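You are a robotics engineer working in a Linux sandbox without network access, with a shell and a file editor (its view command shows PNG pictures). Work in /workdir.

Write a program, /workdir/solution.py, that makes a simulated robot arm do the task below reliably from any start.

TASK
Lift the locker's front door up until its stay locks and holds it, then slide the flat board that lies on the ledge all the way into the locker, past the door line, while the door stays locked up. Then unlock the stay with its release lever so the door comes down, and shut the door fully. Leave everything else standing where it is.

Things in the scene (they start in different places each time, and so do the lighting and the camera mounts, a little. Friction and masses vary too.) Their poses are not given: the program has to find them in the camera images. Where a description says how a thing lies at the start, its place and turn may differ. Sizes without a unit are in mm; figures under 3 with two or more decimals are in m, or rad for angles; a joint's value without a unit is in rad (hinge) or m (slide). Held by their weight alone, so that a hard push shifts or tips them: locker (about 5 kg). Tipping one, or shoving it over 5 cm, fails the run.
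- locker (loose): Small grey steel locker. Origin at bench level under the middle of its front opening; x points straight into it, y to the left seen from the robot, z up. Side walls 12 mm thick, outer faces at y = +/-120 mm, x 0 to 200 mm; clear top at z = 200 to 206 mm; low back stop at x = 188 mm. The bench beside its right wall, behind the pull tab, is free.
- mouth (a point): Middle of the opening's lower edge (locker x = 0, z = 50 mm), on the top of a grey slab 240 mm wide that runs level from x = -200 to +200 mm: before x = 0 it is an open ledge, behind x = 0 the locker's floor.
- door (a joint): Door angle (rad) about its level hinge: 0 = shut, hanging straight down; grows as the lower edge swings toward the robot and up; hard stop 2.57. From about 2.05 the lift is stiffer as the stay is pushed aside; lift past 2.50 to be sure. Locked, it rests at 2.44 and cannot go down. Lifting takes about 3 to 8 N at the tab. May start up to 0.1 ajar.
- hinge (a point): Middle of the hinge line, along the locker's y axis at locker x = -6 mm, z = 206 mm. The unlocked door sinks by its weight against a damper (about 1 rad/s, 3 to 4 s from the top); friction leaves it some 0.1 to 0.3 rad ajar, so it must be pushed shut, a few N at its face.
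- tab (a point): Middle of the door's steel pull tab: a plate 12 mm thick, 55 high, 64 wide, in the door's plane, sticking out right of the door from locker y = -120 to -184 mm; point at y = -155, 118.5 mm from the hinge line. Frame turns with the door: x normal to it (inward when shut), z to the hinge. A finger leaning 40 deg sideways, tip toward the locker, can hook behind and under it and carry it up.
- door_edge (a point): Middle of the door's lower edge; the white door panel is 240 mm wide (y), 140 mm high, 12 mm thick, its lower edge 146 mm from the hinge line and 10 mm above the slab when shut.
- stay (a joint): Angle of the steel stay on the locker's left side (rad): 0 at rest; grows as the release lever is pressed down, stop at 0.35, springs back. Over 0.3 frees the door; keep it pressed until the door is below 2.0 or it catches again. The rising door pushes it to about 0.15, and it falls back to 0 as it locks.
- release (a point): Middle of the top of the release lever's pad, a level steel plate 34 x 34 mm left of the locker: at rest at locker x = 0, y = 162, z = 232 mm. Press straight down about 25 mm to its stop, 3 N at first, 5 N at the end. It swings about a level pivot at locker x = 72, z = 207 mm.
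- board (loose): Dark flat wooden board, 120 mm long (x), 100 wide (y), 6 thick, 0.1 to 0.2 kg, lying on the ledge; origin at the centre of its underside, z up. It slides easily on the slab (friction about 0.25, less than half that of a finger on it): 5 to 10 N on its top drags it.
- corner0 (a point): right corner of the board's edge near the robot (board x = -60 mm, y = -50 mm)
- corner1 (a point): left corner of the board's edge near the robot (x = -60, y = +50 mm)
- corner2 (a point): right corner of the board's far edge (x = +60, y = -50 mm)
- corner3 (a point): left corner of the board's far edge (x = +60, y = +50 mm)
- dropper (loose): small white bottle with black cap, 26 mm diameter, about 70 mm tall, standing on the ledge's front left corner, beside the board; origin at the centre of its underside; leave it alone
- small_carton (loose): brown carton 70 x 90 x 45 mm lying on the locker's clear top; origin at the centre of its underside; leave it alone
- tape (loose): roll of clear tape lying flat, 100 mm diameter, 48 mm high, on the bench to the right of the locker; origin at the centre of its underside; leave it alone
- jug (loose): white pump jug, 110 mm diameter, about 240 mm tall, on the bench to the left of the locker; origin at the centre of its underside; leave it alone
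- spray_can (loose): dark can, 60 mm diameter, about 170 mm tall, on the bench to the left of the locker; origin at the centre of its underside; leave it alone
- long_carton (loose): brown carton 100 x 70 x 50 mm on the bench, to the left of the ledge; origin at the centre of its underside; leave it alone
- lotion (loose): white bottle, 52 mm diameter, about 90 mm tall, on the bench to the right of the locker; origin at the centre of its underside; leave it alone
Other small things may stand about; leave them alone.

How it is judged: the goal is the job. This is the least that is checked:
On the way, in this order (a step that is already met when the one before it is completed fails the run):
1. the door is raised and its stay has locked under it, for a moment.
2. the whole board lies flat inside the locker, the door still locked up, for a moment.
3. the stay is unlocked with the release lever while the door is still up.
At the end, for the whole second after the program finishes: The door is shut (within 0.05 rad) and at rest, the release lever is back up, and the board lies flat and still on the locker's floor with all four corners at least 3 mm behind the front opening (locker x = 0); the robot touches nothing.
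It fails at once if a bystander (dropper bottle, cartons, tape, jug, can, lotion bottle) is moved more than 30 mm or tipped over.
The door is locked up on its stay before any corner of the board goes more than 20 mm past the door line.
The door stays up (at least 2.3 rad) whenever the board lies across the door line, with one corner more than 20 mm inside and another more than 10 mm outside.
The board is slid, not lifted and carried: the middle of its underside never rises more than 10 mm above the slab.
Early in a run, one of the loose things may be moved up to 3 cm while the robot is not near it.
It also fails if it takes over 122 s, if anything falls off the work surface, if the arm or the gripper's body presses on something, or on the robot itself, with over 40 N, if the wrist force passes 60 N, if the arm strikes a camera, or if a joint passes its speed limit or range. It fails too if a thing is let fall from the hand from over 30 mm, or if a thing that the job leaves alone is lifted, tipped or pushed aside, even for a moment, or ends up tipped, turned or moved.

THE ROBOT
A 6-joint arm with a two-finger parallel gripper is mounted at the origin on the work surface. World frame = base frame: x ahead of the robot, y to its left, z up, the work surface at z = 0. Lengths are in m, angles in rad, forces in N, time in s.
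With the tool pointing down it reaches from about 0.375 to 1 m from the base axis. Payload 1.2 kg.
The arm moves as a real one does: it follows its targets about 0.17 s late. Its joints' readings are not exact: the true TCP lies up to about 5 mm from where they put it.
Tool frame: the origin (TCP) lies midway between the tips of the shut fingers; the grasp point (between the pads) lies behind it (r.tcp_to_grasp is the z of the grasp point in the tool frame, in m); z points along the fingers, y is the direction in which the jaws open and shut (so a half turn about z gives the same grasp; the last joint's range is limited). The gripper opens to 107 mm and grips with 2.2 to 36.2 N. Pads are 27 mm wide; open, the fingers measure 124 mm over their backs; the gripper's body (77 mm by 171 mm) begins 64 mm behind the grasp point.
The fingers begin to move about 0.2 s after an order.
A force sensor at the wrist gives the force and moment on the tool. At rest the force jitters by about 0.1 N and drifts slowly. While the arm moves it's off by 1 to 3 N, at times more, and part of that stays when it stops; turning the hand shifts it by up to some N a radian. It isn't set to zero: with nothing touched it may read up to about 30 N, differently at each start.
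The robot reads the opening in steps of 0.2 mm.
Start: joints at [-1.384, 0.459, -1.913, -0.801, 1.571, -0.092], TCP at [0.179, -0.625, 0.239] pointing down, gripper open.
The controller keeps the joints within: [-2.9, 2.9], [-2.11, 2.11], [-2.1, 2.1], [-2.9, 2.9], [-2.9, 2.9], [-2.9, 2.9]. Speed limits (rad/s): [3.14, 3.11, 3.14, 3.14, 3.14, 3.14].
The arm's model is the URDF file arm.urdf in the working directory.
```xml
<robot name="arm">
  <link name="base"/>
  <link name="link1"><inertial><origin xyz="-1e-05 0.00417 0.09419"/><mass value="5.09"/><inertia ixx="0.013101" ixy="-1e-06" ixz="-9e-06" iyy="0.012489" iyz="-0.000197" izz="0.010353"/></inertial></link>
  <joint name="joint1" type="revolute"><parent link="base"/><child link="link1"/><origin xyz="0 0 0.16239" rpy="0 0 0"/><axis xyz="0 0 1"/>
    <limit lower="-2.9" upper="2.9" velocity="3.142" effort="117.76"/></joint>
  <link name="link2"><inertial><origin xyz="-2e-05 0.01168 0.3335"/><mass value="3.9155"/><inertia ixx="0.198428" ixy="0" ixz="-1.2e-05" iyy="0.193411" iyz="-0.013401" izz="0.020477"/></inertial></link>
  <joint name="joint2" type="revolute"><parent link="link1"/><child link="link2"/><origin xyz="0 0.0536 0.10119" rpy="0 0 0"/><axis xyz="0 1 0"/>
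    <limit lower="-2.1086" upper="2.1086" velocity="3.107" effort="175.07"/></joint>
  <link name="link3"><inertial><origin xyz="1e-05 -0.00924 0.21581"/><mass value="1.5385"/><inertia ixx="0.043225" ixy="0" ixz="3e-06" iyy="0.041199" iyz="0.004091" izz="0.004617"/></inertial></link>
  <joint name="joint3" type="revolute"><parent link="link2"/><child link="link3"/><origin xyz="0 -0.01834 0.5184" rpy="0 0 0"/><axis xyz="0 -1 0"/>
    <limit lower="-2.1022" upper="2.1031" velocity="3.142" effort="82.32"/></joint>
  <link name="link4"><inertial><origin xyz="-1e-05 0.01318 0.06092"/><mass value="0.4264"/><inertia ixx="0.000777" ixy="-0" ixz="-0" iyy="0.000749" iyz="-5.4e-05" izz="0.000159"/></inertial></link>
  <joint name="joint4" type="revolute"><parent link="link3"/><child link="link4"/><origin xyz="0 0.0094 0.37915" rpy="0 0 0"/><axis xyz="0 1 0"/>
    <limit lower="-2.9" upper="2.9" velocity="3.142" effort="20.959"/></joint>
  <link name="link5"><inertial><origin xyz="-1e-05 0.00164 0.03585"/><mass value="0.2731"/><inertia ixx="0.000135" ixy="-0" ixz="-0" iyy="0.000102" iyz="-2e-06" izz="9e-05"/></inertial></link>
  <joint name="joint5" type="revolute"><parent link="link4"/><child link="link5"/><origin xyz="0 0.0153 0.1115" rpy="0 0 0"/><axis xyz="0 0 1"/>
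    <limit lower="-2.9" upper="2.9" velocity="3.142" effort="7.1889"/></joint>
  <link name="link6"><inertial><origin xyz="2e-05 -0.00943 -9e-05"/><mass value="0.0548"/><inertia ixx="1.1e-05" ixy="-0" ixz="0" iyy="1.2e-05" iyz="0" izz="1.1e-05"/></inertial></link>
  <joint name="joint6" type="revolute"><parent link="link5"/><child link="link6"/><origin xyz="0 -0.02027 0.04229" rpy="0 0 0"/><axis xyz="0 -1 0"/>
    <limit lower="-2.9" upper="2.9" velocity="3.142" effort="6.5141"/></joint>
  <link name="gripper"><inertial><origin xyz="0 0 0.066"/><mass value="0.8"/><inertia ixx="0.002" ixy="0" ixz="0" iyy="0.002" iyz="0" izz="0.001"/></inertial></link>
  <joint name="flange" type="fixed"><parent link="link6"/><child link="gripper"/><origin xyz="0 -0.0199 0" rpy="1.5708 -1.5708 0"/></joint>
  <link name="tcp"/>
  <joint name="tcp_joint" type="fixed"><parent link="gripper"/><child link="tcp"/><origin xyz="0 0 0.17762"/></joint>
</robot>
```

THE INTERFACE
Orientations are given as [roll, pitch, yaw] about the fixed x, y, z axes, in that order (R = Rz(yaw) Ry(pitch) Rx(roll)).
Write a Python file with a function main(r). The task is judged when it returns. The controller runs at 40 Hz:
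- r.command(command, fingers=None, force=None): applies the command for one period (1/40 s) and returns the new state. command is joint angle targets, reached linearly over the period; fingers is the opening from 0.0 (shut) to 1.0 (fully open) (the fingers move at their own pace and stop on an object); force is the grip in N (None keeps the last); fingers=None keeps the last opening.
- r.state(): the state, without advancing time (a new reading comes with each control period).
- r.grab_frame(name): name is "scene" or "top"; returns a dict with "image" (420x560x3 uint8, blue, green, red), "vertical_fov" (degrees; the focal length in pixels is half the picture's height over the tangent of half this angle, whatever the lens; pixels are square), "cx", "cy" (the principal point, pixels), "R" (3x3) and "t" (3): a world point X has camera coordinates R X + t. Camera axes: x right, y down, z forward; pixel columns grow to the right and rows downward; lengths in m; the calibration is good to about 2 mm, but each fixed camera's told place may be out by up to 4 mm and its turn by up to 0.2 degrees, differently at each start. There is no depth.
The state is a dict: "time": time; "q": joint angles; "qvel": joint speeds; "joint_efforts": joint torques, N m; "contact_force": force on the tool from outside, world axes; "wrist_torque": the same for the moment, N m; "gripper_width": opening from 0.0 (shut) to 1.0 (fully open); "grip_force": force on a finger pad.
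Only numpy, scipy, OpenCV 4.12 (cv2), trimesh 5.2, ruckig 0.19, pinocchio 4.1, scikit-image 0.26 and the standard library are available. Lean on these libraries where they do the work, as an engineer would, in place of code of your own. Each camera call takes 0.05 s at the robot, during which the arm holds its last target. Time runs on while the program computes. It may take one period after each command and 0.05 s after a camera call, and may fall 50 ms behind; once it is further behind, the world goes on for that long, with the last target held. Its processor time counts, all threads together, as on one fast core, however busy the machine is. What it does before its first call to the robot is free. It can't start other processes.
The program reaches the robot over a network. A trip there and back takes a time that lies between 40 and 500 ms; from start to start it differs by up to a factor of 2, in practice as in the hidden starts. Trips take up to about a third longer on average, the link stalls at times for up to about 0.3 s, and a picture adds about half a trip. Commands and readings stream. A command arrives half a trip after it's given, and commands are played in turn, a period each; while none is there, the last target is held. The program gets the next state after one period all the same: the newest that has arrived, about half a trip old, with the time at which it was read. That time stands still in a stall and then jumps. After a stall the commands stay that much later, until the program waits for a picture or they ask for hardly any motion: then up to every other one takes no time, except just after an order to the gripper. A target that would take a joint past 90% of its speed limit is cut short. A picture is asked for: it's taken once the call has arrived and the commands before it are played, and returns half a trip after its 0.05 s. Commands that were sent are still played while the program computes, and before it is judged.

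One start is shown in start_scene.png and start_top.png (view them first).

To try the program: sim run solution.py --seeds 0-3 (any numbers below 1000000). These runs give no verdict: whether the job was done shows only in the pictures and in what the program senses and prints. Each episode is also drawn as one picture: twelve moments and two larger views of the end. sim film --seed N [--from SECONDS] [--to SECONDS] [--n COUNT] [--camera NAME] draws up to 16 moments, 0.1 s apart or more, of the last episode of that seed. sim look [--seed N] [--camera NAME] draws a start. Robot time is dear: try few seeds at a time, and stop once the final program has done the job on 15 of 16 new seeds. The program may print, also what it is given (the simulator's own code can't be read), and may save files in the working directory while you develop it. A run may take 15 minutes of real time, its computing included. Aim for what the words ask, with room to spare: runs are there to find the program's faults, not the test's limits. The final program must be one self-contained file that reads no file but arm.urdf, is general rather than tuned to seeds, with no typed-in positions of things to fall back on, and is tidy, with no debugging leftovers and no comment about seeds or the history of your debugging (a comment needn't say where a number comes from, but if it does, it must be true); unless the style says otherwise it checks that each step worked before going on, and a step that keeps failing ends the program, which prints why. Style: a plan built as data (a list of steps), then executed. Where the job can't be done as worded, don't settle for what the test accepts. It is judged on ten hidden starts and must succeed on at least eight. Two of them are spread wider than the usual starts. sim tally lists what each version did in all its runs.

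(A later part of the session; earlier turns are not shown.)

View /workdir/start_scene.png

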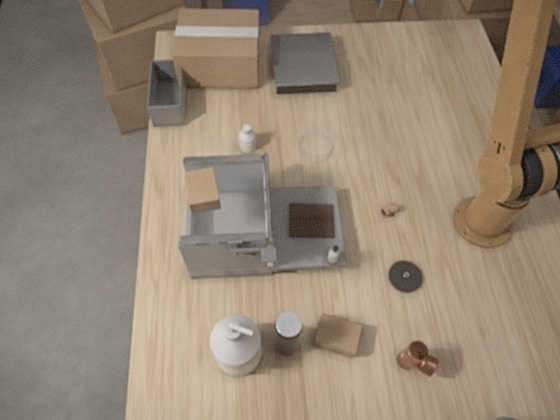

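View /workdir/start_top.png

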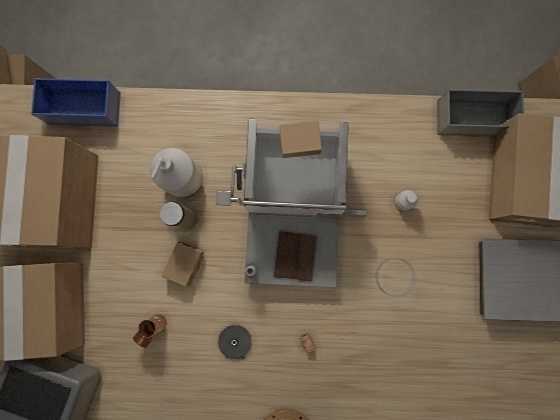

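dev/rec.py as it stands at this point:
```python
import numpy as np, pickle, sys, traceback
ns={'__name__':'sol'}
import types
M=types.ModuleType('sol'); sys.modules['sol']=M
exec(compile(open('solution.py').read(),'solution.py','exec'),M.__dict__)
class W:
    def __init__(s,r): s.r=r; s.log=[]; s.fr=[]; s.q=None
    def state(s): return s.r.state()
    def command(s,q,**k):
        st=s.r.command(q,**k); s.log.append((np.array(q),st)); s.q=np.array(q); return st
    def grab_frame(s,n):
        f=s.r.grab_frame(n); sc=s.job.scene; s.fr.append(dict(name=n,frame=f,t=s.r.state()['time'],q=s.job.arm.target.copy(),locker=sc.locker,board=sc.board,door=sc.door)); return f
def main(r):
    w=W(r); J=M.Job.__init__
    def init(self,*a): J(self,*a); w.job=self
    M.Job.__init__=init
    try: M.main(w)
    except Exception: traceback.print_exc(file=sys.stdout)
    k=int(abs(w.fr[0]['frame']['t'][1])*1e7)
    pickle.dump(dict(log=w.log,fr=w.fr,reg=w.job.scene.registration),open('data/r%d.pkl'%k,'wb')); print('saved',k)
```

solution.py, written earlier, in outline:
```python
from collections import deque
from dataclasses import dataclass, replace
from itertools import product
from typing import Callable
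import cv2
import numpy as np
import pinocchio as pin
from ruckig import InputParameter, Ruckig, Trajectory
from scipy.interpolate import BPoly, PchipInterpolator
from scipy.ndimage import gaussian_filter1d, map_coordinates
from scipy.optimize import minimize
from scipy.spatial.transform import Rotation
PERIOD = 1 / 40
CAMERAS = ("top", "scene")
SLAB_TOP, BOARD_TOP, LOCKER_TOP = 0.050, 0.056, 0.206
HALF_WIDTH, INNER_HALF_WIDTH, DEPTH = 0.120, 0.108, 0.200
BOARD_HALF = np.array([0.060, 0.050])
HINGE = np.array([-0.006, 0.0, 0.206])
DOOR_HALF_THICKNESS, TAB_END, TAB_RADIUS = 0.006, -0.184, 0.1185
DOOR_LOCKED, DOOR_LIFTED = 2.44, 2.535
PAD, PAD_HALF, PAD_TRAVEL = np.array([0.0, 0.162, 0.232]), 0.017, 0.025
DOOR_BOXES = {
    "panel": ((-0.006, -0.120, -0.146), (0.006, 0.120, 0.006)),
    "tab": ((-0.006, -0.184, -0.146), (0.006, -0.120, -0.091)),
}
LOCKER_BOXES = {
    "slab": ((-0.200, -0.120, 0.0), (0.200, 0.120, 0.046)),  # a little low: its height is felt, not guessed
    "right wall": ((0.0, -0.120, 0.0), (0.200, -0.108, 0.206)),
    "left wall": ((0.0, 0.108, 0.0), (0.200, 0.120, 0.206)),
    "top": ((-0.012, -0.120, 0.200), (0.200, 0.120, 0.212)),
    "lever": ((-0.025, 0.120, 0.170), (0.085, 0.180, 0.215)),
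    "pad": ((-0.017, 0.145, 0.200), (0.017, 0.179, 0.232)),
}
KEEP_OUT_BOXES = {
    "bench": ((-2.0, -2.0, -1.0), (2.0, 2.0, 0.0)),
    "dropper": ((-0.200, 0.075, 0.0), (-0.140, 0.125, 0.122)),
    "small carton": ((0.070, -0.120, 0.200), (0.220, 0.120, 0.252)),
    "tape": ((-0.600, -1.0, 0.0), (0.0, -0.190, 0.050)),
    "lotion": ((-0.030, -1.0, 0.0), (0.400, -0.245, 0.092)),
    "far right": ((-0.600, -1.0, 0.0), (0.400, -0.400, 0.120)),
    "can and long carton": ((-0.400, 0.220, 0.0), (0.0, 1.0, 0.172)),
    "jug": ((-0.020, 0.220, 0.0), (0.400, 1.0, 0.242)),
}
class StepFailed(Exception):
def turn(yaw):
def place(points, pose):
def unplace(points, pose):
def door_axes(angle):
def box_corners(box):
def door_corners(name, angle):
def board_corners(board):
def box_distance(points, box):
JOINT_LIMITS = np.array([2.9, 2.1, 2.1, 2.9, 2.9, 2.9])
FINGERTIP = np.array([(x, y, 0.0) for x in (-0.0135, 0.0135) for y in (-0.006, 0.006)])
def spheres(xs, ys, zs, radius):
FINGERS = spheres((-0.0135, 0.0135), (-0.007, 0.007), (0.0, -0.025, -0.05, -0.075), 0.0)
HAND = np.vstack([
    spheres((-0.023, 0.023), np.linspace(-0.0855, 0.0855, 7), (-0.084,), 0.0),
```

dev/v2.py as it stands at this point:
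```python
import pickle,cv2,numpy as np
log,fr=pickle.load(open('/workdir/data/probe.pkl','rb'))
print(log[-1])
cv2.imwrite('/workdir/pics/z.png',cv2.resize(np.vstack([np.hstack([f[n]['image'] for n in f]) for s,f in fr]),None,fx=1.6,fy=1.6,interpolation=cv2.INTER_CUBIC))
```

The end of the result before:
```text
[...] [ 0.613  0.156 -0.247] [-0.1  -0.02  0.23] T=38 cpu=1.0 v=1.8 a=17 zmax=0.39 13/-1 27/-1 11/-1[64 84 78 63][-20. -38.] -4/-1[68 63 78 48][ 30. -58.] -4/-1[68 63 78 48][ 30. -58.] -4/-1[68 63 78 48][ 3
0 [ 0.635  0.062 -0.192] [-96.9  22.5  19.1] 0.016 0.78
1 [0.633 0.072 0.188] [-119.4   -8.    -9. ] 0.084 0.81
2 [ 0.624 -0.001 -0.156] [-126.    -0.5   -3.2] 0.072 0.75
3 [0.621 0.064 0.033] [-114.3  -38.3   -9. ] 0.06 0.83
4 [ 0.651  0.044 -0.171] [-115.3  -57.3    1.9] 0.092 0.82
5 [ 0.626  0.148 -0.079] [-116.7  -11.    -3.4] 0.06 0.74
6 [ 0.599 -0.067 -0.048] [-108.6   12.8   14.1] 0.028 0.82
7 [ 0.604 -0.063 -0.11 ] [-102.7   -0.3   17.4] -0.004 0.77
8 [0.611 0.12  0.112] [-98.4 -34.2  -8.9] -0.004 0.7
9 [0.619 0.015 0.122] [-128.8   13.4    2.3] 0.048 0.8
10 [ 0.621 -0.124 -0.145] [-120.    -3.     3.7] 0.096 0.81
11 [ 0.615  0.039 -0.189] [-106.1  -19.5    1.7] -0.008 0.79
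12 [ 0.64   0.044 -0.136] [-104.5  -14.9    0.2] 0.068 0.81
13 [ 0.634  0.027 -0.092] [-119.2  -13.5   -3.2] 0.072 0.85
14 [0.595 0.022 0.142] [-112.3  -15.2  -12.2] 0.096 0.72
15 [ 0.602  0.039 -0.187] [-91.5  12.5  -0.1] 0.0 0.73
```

```bash
cd /workdir; sim run dev/rec.py --seeds 3
```

```text
seed 3: ran (85.18 s, 1.72 s of it while the program computed)
  peaks (forces smoothed over 0.04 s; joint_speed as a share of its limit): {'wrist_N': 17.48, 'joint_speed': 0.57}
  printed:
      1.5 s  done: find the locker, the door and the board [0.6214 0.0641 0.0333] [-0.1143 -0.0384 -0.1586] 0.06
    lag -0.0600000000000005
    stop None
     22.3 s  done: lift the door onto its stay [0.6216 0.0644 0.031 ] [-0.1143 -0.0384 -0.1586] 2.452
     22.3 s  done: find the board again [0.6216 0.0644 0.031 ] [-0.1133 -0.0392 -0.1545] 2.452
    touch 0.00099444154449663
    lift 0.0009247185457914395
     40.4 s  done: draw the board into the opening [0.6216 0.0644 0.031 ] [ 0.0132 -0.0411 -0.1909] 2.452
    touch 0.001789438934543527
    lift 0.001985202654679317
     51.8 s  done: slide the board all the way in [0.6216 0.0644 0.031 ] [ 0.0742 -0.0445 -0.0525] 2.452
     55.3 s  done: take the hand out from under the door [0.6216 0.0644 0.031 ] [ 0.0742 -0.0445 -0.0525] 2.452
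    pad stop 2.217925559953838
     69.8 s  done: press the release lever [0.6217 0.0644 0.0287] [ 0.0742 -0.0445 -0.0525] 0.172
    door stop 3.5430961235685325
     83.6 s  done: push the door shut [0.6219 0.0644 0.0299] [ 0.0742 -0.0445 -0.0525] -0.02
    saved 5892538
seed 3 drawn, picture: /workdir/pics/film_19_3.png
1 run
```

```bash
cd /workdir; cat > dev/an.py <<'E'
import sys,os,pickle; sys.path.insert(0,'/workdir'); os.chdir('/workdir')
import solution as S, numpy as np, cv2
D=pickle.load(open(f'data/r{sys.argv[1]}.pkl','rb')); log=D['log']; fr=D['fr']; L=fr[-1]['locker']; K=S.KINEMATICS
t=np.array([s['time'] for q,s in log]); F=np.array([s['contact_force'] for q,s in log]); F=(F-F[0])@S.turn(L[2])
Pc=S.unplace(K.tcp(np.array([q for q,s in log])),L); Pm=S.unplace(K.tcp(np.array([s['q'] for q,s in log])),L)
def plot(series,t0,t1,H=260,W=1800):
    im=np.full((H,W,3),255,np.uint8); k=(t>=t0)&(t<=t1); lo=min(y[k].min() for y in series); hi=max(y[k].max() for y in series)
    for v in np.linspace(lo,hi,6):
        y=int(H-10-(v-lo)/(hi-lo)*(H-20)); cv2.line(im,(0,y),(W,y),(220,220,220)); cv2.putText(im,f'{v:.1f}',(0,y),0,.45,(0,0,0))
    for v in range(int(t0)+1,int(t1)+1,2):
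        x=int((v-t0)/(t1-t0)*W); cv2.line(im,(x,0),(x,H),(230,230,230)); cv2.putText(im,str(v),(x,H-2),0,.4,(0,0,0))
    for y,c in zip(series,[(0,0,255),(0,160,0),(255,0,0)]*2):
        cv2.polylines(im,[np.c_[(t[k]-t0)/(t1-t0)*W,H-10-(y[k]-lo)/(hi-lo)*(H-20)].astype(np.int32)],False,c,1,cv2.LINE_AA)
    return im
T=t[-1]; cv2.imwrite('pics/f.png',np.vstack([plot(s,a,b,H=h) for a,b in ((0,T/2),(T/2,T)) for s,h in ((list(F.T),420),(list(Pm.T*1000),200))]))
ims=[]
for i in range(0,len(fr),2):
    nxt=fr[min(i+2,len(fr)-1)]; row=[]
    for f in fr[i:i+2]:
        v=S.View(f['frame']); v.register(*D['reg'][f['name']]); c=v.pixels(S.place([-.02,-.03,.15],L)).astype(int)
        im=cv2.resize(cv2.getRectSubPix(f['frame']['image'],(241,241),(float(c[0]),float(c[1]))),None,fx=2,fy=2,interpolation=cv2.INTER_CUBIC)
        cv2.putText(im,f"{f['t']:.1f}",(5,20),0,.6,(0,255,255),2); row.append(im)
    ims.append(np.hstack(row))
while len(ims)%2: ims.append(ims[0]*0)
cv2.imwrite('pics/z.png',np.vstack([np.hstack(ims[i:i+2]) for i in range(2 if len(ims)>8 else 0,len(ims),2)]))
E
python3 dev/an.py 5892538
```

View /workdir/pics/z.png

View /workdir/pics/f.png

View /workdir/pics/film_19_3.png

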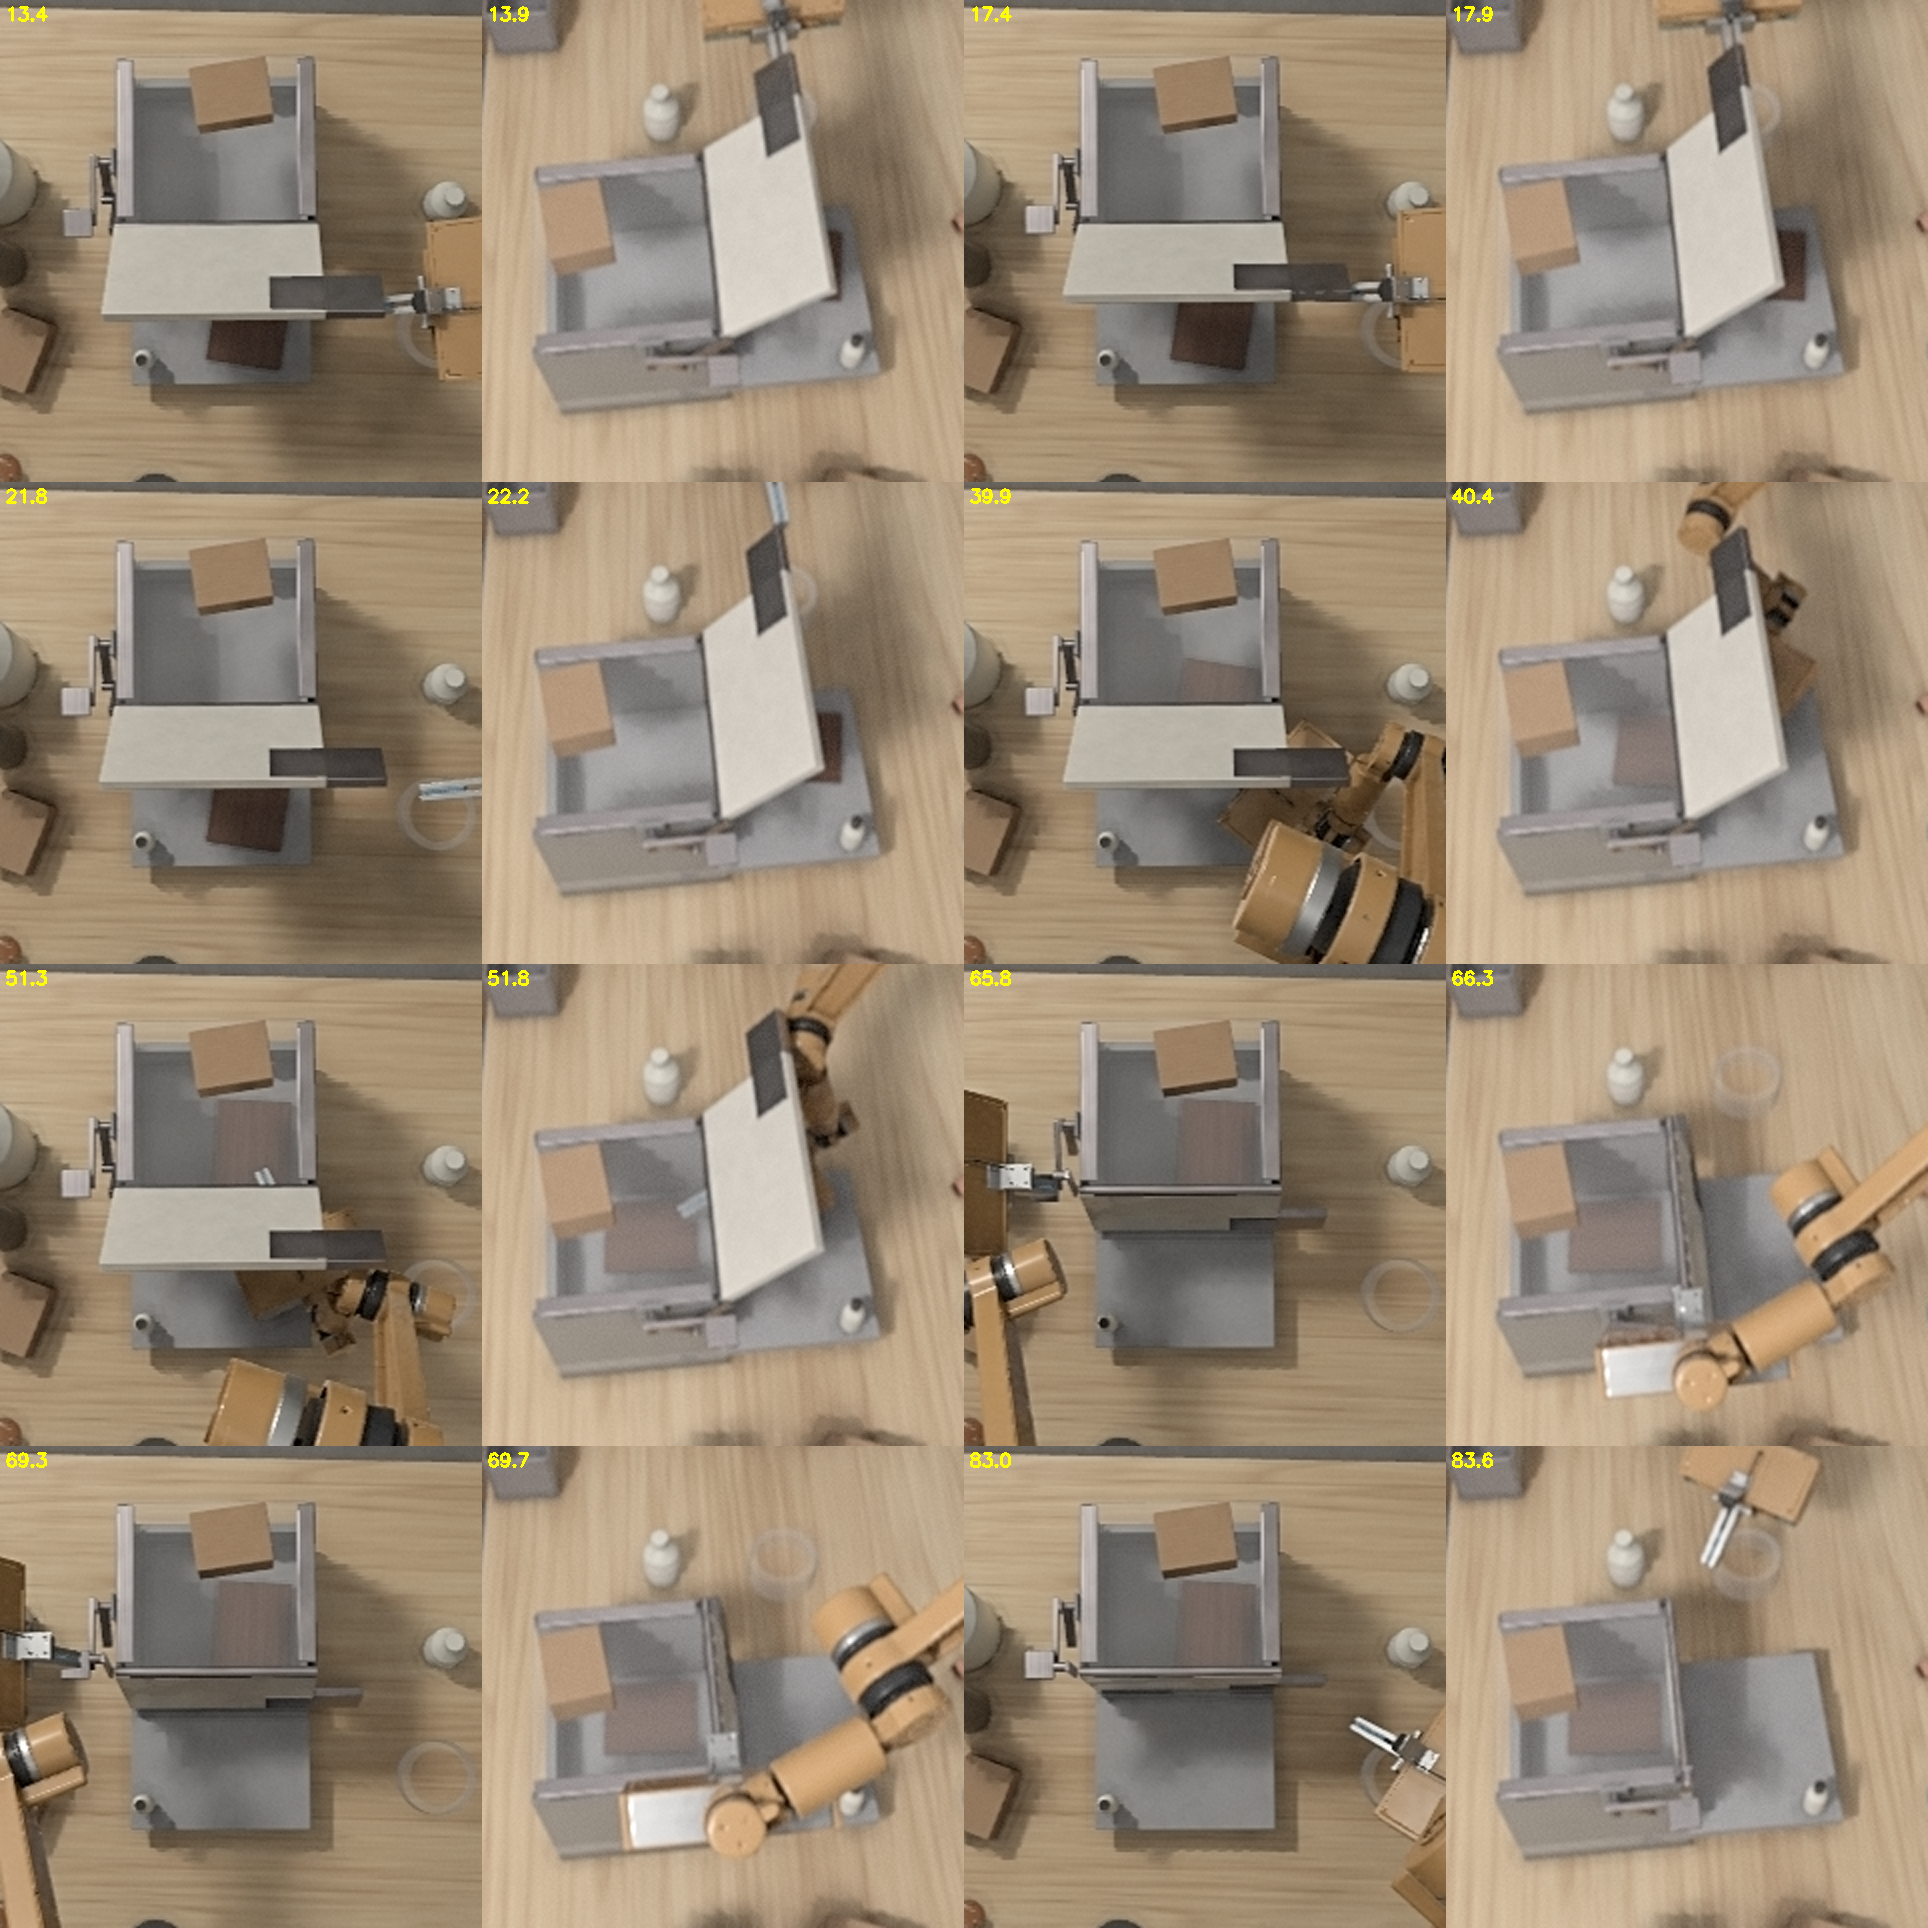

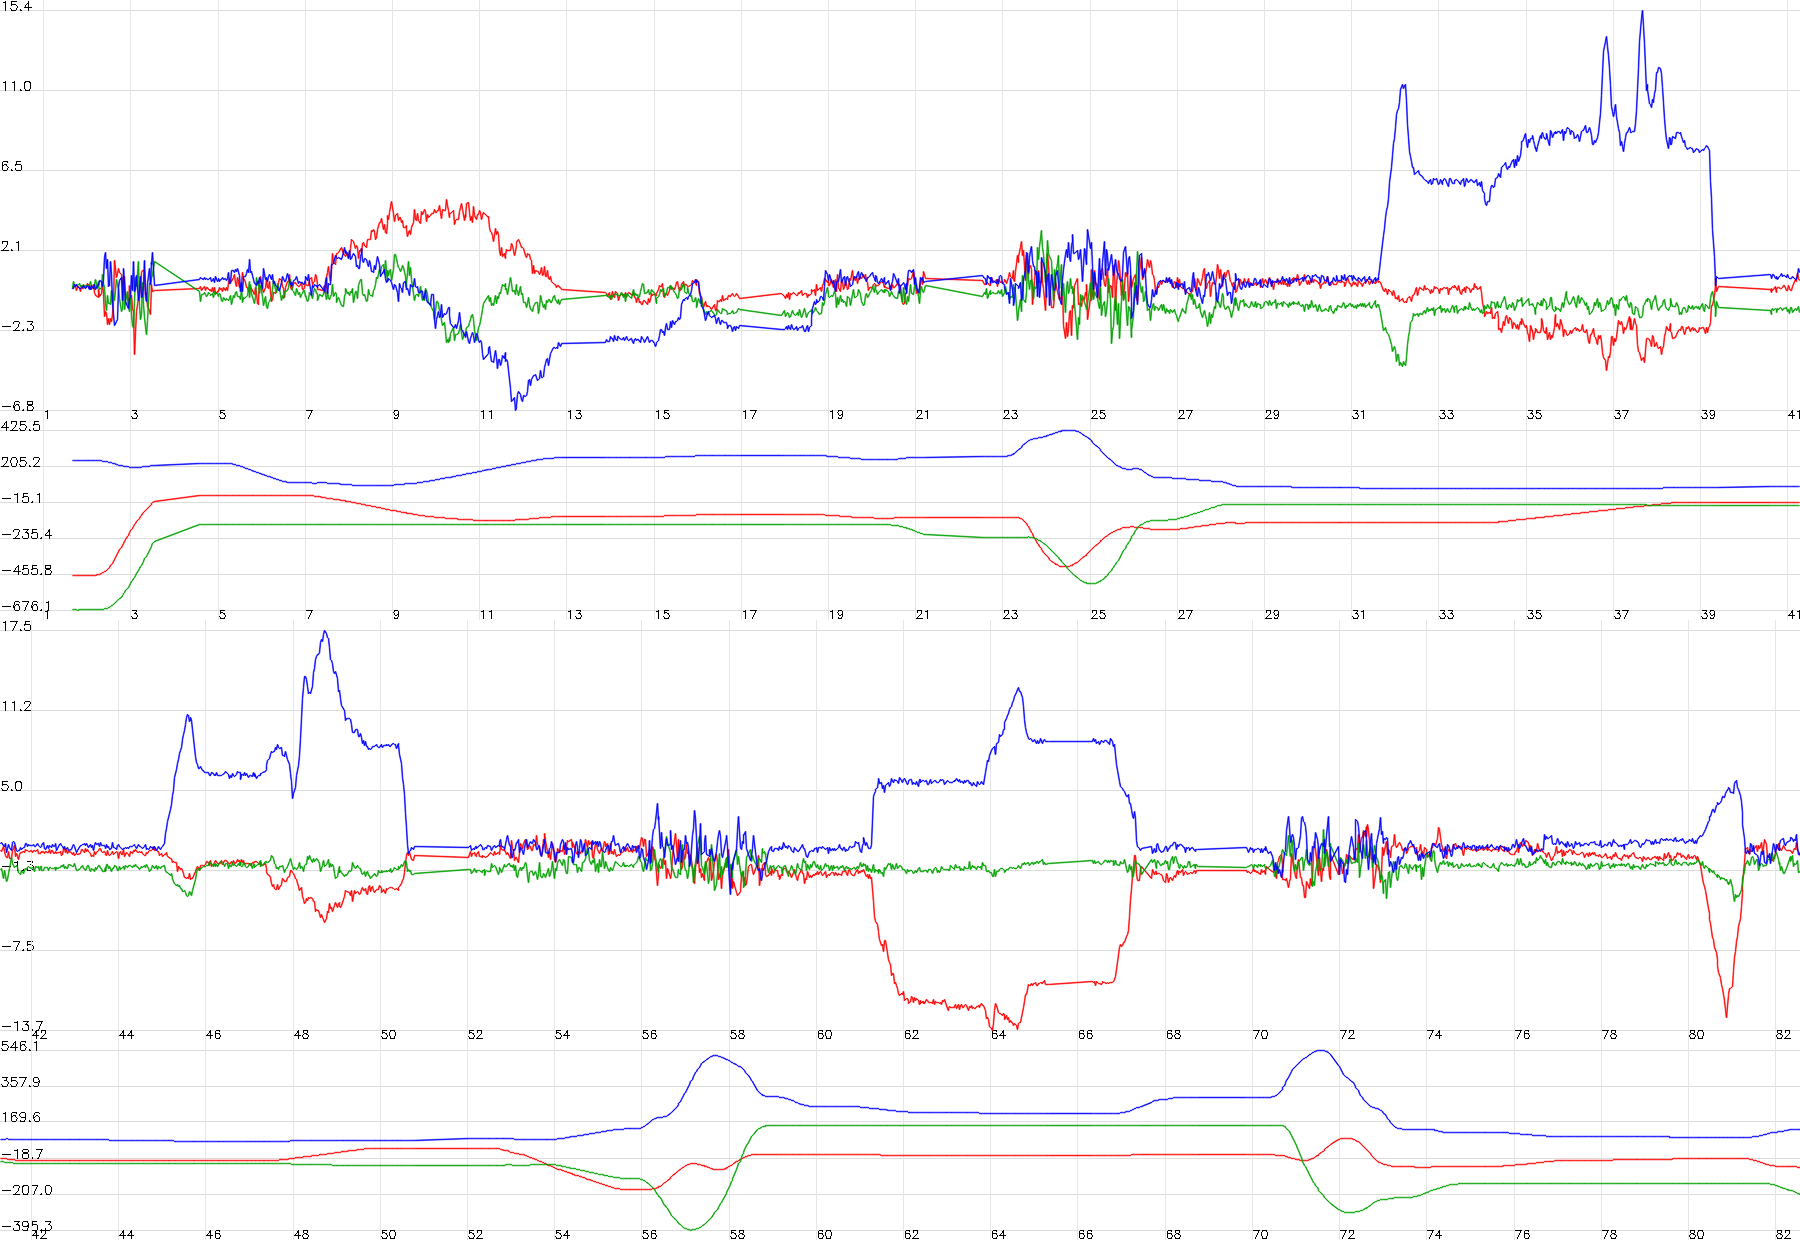

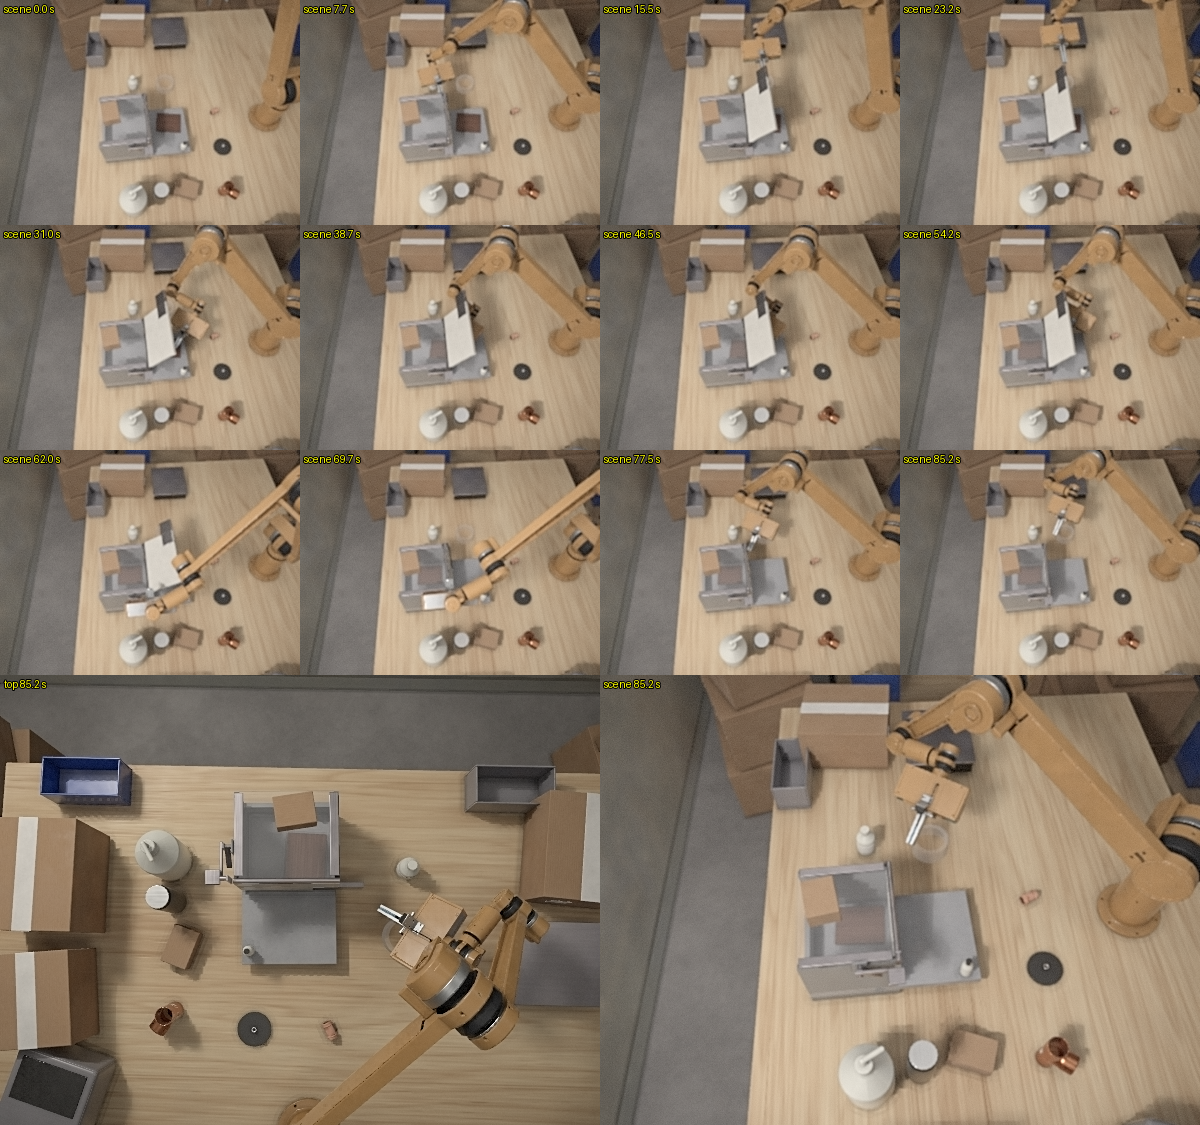

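```bash
cd /workdir; cat > dev/an2.py <<'E'
import sys,os,pickle; sys.path.insert(0,'/workdir'); os.chdir('/workdir')
import solution as S, numpy as np, cv2
np.set_printoptions(linewidth=200,suppress=True)
K=S.KINEMATICS; ims=[]
for key in sys.argv[1:]:
  D=pickle.load(open(f'data/r{key}.pkl','rb')); fr=D['fr']; print(key)
  for i in range(2,len(fr),2):
    nxt=fr[i+2] if i+2<len(fr) else dict(fr[i],door=0.0)
    class A: kinematics=K; target=fr[i]['q']
    class R:
        def grab_frame(n): return fr[i+(n=='scene')]['frame']
    sc=S.Scene(R,A); sc.registration=D['reg']; sc.locker=nxt['locker']; sc.look()
    lm=S.outline_match(sc.views,S.LOCKER_OUTLINE,1,sc.locker,.003)
    an=np.arange(-.06,2.62,.004); M=np.array([[S.door_match(v,sc.locker,a) for a in an] for v in sc.views]); T=M.sum(0); sc.door=an[T.argmax()]
    second=T[abs(an-sc.door)>.15].max()
    sc.find_board(nxt['board'],(.03,.03,.3)); w=np.append(S.place([*sc.board[:2],0],sc.locker)[:2],sc.board[2]+sc.locker[2])
    bm=[S.outline_match([v],S.BOARD_OUTLINE,-1,w,.003) for v in sc.views]
    P=K.poses(A.target[None])[0,0]; u=P[:3,2]@S.turn(sc.locker[2])
    print(f"  t={fr[i]['t']:.1f} lm={lm:.3f} door={sc.door:.3f} {an[M.argmax(1)].round(3)} {T.max():.0f}/{second:.0f} board={(sc.board*[1000,1000,57.3]).round(1)} {np.round(bm,3)} rear={S.board_corners(sc.board)[:,0].min()*1000:.0f} tilt={np.degrees(np.arccos(-u[2])):.0f} az={np.degrees(np.arctan2(u[1],u[0])):.0f}")
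    if sc.board[0]>-.03 and (sc.door>2 and u[1]>-.2 or i+2>=len(fr)):
      for v,f in zip(sc.views,fr[i:i+2]):
        c=v.pixels(S.place([.05,-.03,.05],sc.locker)).astype(int); im=cv2.resize(f['frame']['image'][c[1]-50:c[1]+50,c[0]-50:c[0]+50],None,fx=3,fy=3,interpolation=cv2.INTER_CUBIC)
        for p in v.pixels(S.place(S.BOARD_OUTLINE[0][::3],w)): cv2.circle(im,tuple(np.round((p-c+50.5)*3-.5).astype(int)),1,(0,255,0),-1)
        ims.append(im)
while len(ims)%6: ims.append(ims[0]*0)
cv2.imwrite('pics/z.png',np.vstack([np.hstack(ims[i:i+6]) for i in range(0,len(ims),6)]))
E
python3 dev/an2.py 5892538; python3 - <<'E'
import sys,pickle; sys.path.insert(0,'/workdir')
import os; os.chdir('/workdir')
import solution as S,numpy as np
np.set_printoptions(linewidth=200,suppress=True)
D=pickle.load(open('data/r5892538.pkl','rb')); L=D['fr'][-1]['locker']; K=S.KINEMATICS
for q,s in D['log'][::8]:
    if 33<s['time']<39.5 or 46.5<s['time']<50.5:
        P=K.poses(np.array([q,s['q']]))[:,0]; u=P[1,:3,2]@S.turn(L[2]); tip=S.unplace(P[:,:3,3]+.0135*P[:,:3,0],L)*1000
        print(round(s['time'],1),tip.round(1).ravel(),np.degrees([np.arccos(-u[2]),np.arctan2(u[1],u[0]),P[1,2,1]]).round(1),s['contact_force'].round(1))
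E
```

View /workdir/pics/z.png

```text
5892538
  t=4.1 lm=0.124 door=0.060 [0.06  0.008] 108/79 board=[-114.2  -38.6   -9.1] [0.17  0.168] rear=-181 tilt=70 az=95
  t=13.4 lm=0.098 door=2.360 [2.368 2.344] 176/110 board=[-113.5  -38.7   -9.4] [0.092 0.049] rear=-181 tilt=70 az=93
  t=17.4 lm=0.106 door=2.484 [2.484 2.484] 169/90 board=[-113.4  -39.2  -10. ] [0.109 0.07 ] rear=-181 tilt=70 az=90
  t=21.8 lm=0.105 door=2.452 [2.444 2.456] 190/97 board=[-113.3  -39.3   -8.9] [0.103 0.065] rear=-180 tilt=70 az=95
  t=39.9 lm=0.091 door=2.448 [2.512 2.448] 95/58 board=[ 13.2 -41.2 -10.9] [0.023 0.024] rear=-55 tilt=74 az=49
  t=51.3 lm=0.095 door=2.456 [2.512 2.456] 104/63 board=[ 74.6 -44.6  -2.7] [0.037 0.034] rear=12 tilt=78 az=23
  t=65.8 lm=0.083 door=0.204 [0.212 0.192] 94/67 board=[ 74.6 -44.7  -2.6] [0.039 0.041] rear=12 tilt=30 az=-90
  t=69.3 lm=0.090 door=0.172 [0.172 0.172] 95/65 board=[ 74.6 -44.5  -2.5] [0.039 0.036] rear=12 tilt=30 az=-90
  t=83.0 lm=0.122 door=0.004 [0.    0.016] 106/72 board=[ 74.7 -44.5  -2.6] [0.039 0.041] rear=13 tilt=55 az=55
33.1 [-148.   -34.2   56.8 -147.9  -33.8   57. ] [58.2 48.3  0.1] [ 6.7 -1.4  6.4]
33.4 [-148.   -34.2   56.8 -147.9  -33.8   57. ] [58.2 48.3  0.1] [ 6.6 -1.6  6.2]
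33.6 [-148.   -34.2   56.7 -147.9  -33.8   57. ] [58.2 48.3  0.1] [ 6.5 -1.5  6.4]
33.8 [-145.7  -34.4   56.6 -147.9  -33.8   57. ] [58.2 48.3  0.1] [ 6.6 -1.5  6.3]
34.0 [-140.2  -34.7   56.6 -147.9  -33.8   57.1] [58.2 48.3  0.1] [ 6.7 -1.6  6. ]
34.2 [-134.3  -35.    56.5 -146.6  -34.    57.1] [58.1 48.4  0.1] [ 5.3 -1.5  5.1]
34.4 [-128.2  -35.4   56.4 -142.3  -34.2   57.1] [58.1 48.7  0.1] [ 4.9 -1.4  6.7]
34.5 [-122.1  -35.7   56.3 -136.8  -34.5   57.1] [58.2 49.   0.1] [ 5.1 -1.4  7.1]
34.8 [-116.1  -36.    56.3 -130.8  -34.8   57.1] [58.5 49.4  0.1] [ 4.5 -1.4  7.5]
34.9 [-110.   -36.2   56.3 -125.   -35.    57.1] [59.4 49.9  0.1] [ 4.6 -1.2  8.6]
35.1 [-104.   -36.5   56.3 -119.1  -35.3   57.1] [59.9 50.3  0.1] [ 4.3 -1.2  8.8]
35.3 [ -98.   -36.7   56.3 -113.5  -35.6   57.2] [60.1 50.7  0.1] [ 4.4 -1.1  8.7]
35.5 [ -92.   -36.9   56.3 -107.9  -35.8   57.2] [60.1 51.   0.1] [ 4.1 -1.3  8.3]
35.7 [ -86.   -37.1   56.3 -101.9  -36.    57.2] [60.1 51.5  0.1] [ 4.6 -1.5  9. ]
35.9 [-80.  -37.3  56.3 -95.6 -36.3  57.3] [60.1 51.9  0.1] [ 4.  -0.8  9.2]
36.2 [-73.9 -37.5  56.3 -88.9 -36.5  57.3] [60.2 52.4  0.1] [ 4.2 -1.5  8.7]
36.4 [-67.8 -37.6  56.3 -83.1 -36.6  57.3] [60.3 52.8  0.1] [ 4.1 -1.3  9.4]
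36.5 [-61.8 -37.7  56.3 -77.4 -36.8  57.4] [60.9 53.   0.1] [ 4.4 -1.5  8.3]
36.8 [-55.7 -37.8  56.3 -70.9 -36.7  57.3] [62.4 52.7  0.2] [ 3.  -1.6 12.3]
37.0 [-49.5 -37.9  56.5 -65.1 -36.8  57.4] [63.7 51.4  0.2] [ 3.9 -0.9 10.4]
37.2 [-43.4 -38.   56.5 -58.8 -37.1  57.5] [65.1 50.9  0.1] [ 4.6 -1.   8.3]
37.4 [-37.3 -38.   56.5 -52.5 -37.3  57.6] [66.6 50.8  0.1] [ 5.  -1.4  9.2]
37.5 [-31.1 -38.1  56.5 -47.  -37.3  57.5] [67.9 50.7  0.1] [ 3.5 -1.5 11.4]
37.8 [-25.  -38.1  56.7 -40.5 -37.   57.6] [69.5 49.4  0.2] [ 3.8 -1.  11.3]
37.9 [-20.9 -38.1  56.8 -35.1 -37.3  57.6] [70.7 48.8  0.1] [ 3.9 -1.1 10.7]
38.1 [-20.1 -38.1  56.9 -29.1 -37.1  57.6] [72.2 48.7  0.2] [ 3.2 -1.3 11.5]
38.3 [-20.1 -38.1  56.9 -23.8 -37.6  57.8] [73.2 48.8  0. ] [ 4.2 -1.   8.3]
38.6 [-20.1 -38.1  56.9 -20.7 -37.6  57.8] [74.  49.1  0. ] [ 4.5 -1.8  8.8]
38.7 [-20.1 -38.1  57.5 -20.4 -37.6  57.8] [74.1 49.1  0. ] [ 4.5 -1.3  8.1]
39.0 [-20.1 -38.1  61.6 -20.3 -37.6  57.8] [74.1 49.1  0. ] [ 4.2 -1.4  8. ]
39.1 [-20.1 -38.1  66.2 -20.3 -37.6  57.8] [74.1 49.1  0. ] [ 4.2 -1.4  8.2]
39.4 [-20.1 -38.1  67.  -19.8 -38.2  58.5] [73.9 48.9 -0. ] [ 7.1 -1.8  0.5]
46.5 [-34.9 -52.3  57.6 -34.8 -52.4  57.8] [66.5 47.8  0.1] [ 5.8 -1.4  6.5]
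46.7 [-34.9 -52.3  57.5 -34.8 -52.4  57.8] [66.5 47.8  0.1] [ 6.2 -1.2  6.8]
46.9 [-34.9 -52.4  57.4 -34.9 -52.3  57.8] [66.5 47.8  0.1] [ 5.7 -1.   6.7]
47.1 [-34.  -52.8  57.3 -34.8 -52.4  57.8] [66.5 47.8  0.1] [ 5.9 -1.1  6.4]
47.3 [-29.7 -53.3  57.3 -34.8 -52.4  57.8] [66.5 47.8  0.1] [ 5.8 -1.2  6.6]
47.5 [-23.8 -54.1  57.2 -34.8 -52.4  57.7] [66.5 47.7  0.2] [ 4.3 -0.5  8.3]
47.7 [-17.7 -55.   57.2 -32.4 -53.   57.7] [66.5 47.1  0.2] [ 4.  -1.3  8.5]
47.9 [-11.6 -55.7  57.2 -27.1 -53.5  57.8] [66.6 46.4  0.2] [ 4.8 -0.9  7.3]
48.1 [ -5.3 -56.3  57.1 -20.4 -54.6  57.8] [67.8 46.2  0.1] [ 4.  -1.4  7.3]
48.3 [  0.9 -56.9  57.1 -15.  -54.9  57.7] [69.5 45.6  0.2] [ 3.1 -1.2 13.9]
48.5 [  6.9 -57.3  57.3  -8.2 -55.7  57.7] [72.4 43.6  0.1] [ 2.1 -1.  15.5]
48.7 [ 12.7 -57.6  57.5  -2.5 -56.4  57.7] [75.3 40.9  0. ] [ 1.4 -0.9 17.5]
48.9 [ 18.6 -57.8  57.7   4.  -57.2  57.8] [77.2 36.6 -0.1] [ 2.1 -1.3 15.2]
49.1 [ 24.5 -57.9  57.9   9.4 -57.7  57.9] [77.8 32.7 -0.2] [ 2.6 -1.9 13.1]
49.3 [ 28.9 -57.9  57.9  16.8 -58.1  58.1] [78.1 28.2 -0.1] [ 3.3 -1.8 10.8]
49.5 [ 30.  -57.9  58.   22.8 -58.5  58.1] [78.1 25.8 -0.1] [ 3.4 -1.5  9.5]
49.7 [ 30.  -57.9  58.   27.6 -58.5  58.2] [78.1 24.1 -0.1] [ 3.4 -1.8  8.8]
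49.9 [ 30.  -57.9  58.   30.3 -58.5  58.2] [78.1 23.3 -0.1] [ 3.9 -2.1  8.9]
50.1 [ 30.  -57.9  58.3  30.8 -58.5  58.2] [78.1 23.1 -0.1] [ 3.5 -1.7  8.8]
50.3 [ 30.  -57.9  61.9  30.8 -58.6  58.2] [78.1 23.1 -0.1] [ 3.9 -1.6  8.9]
```

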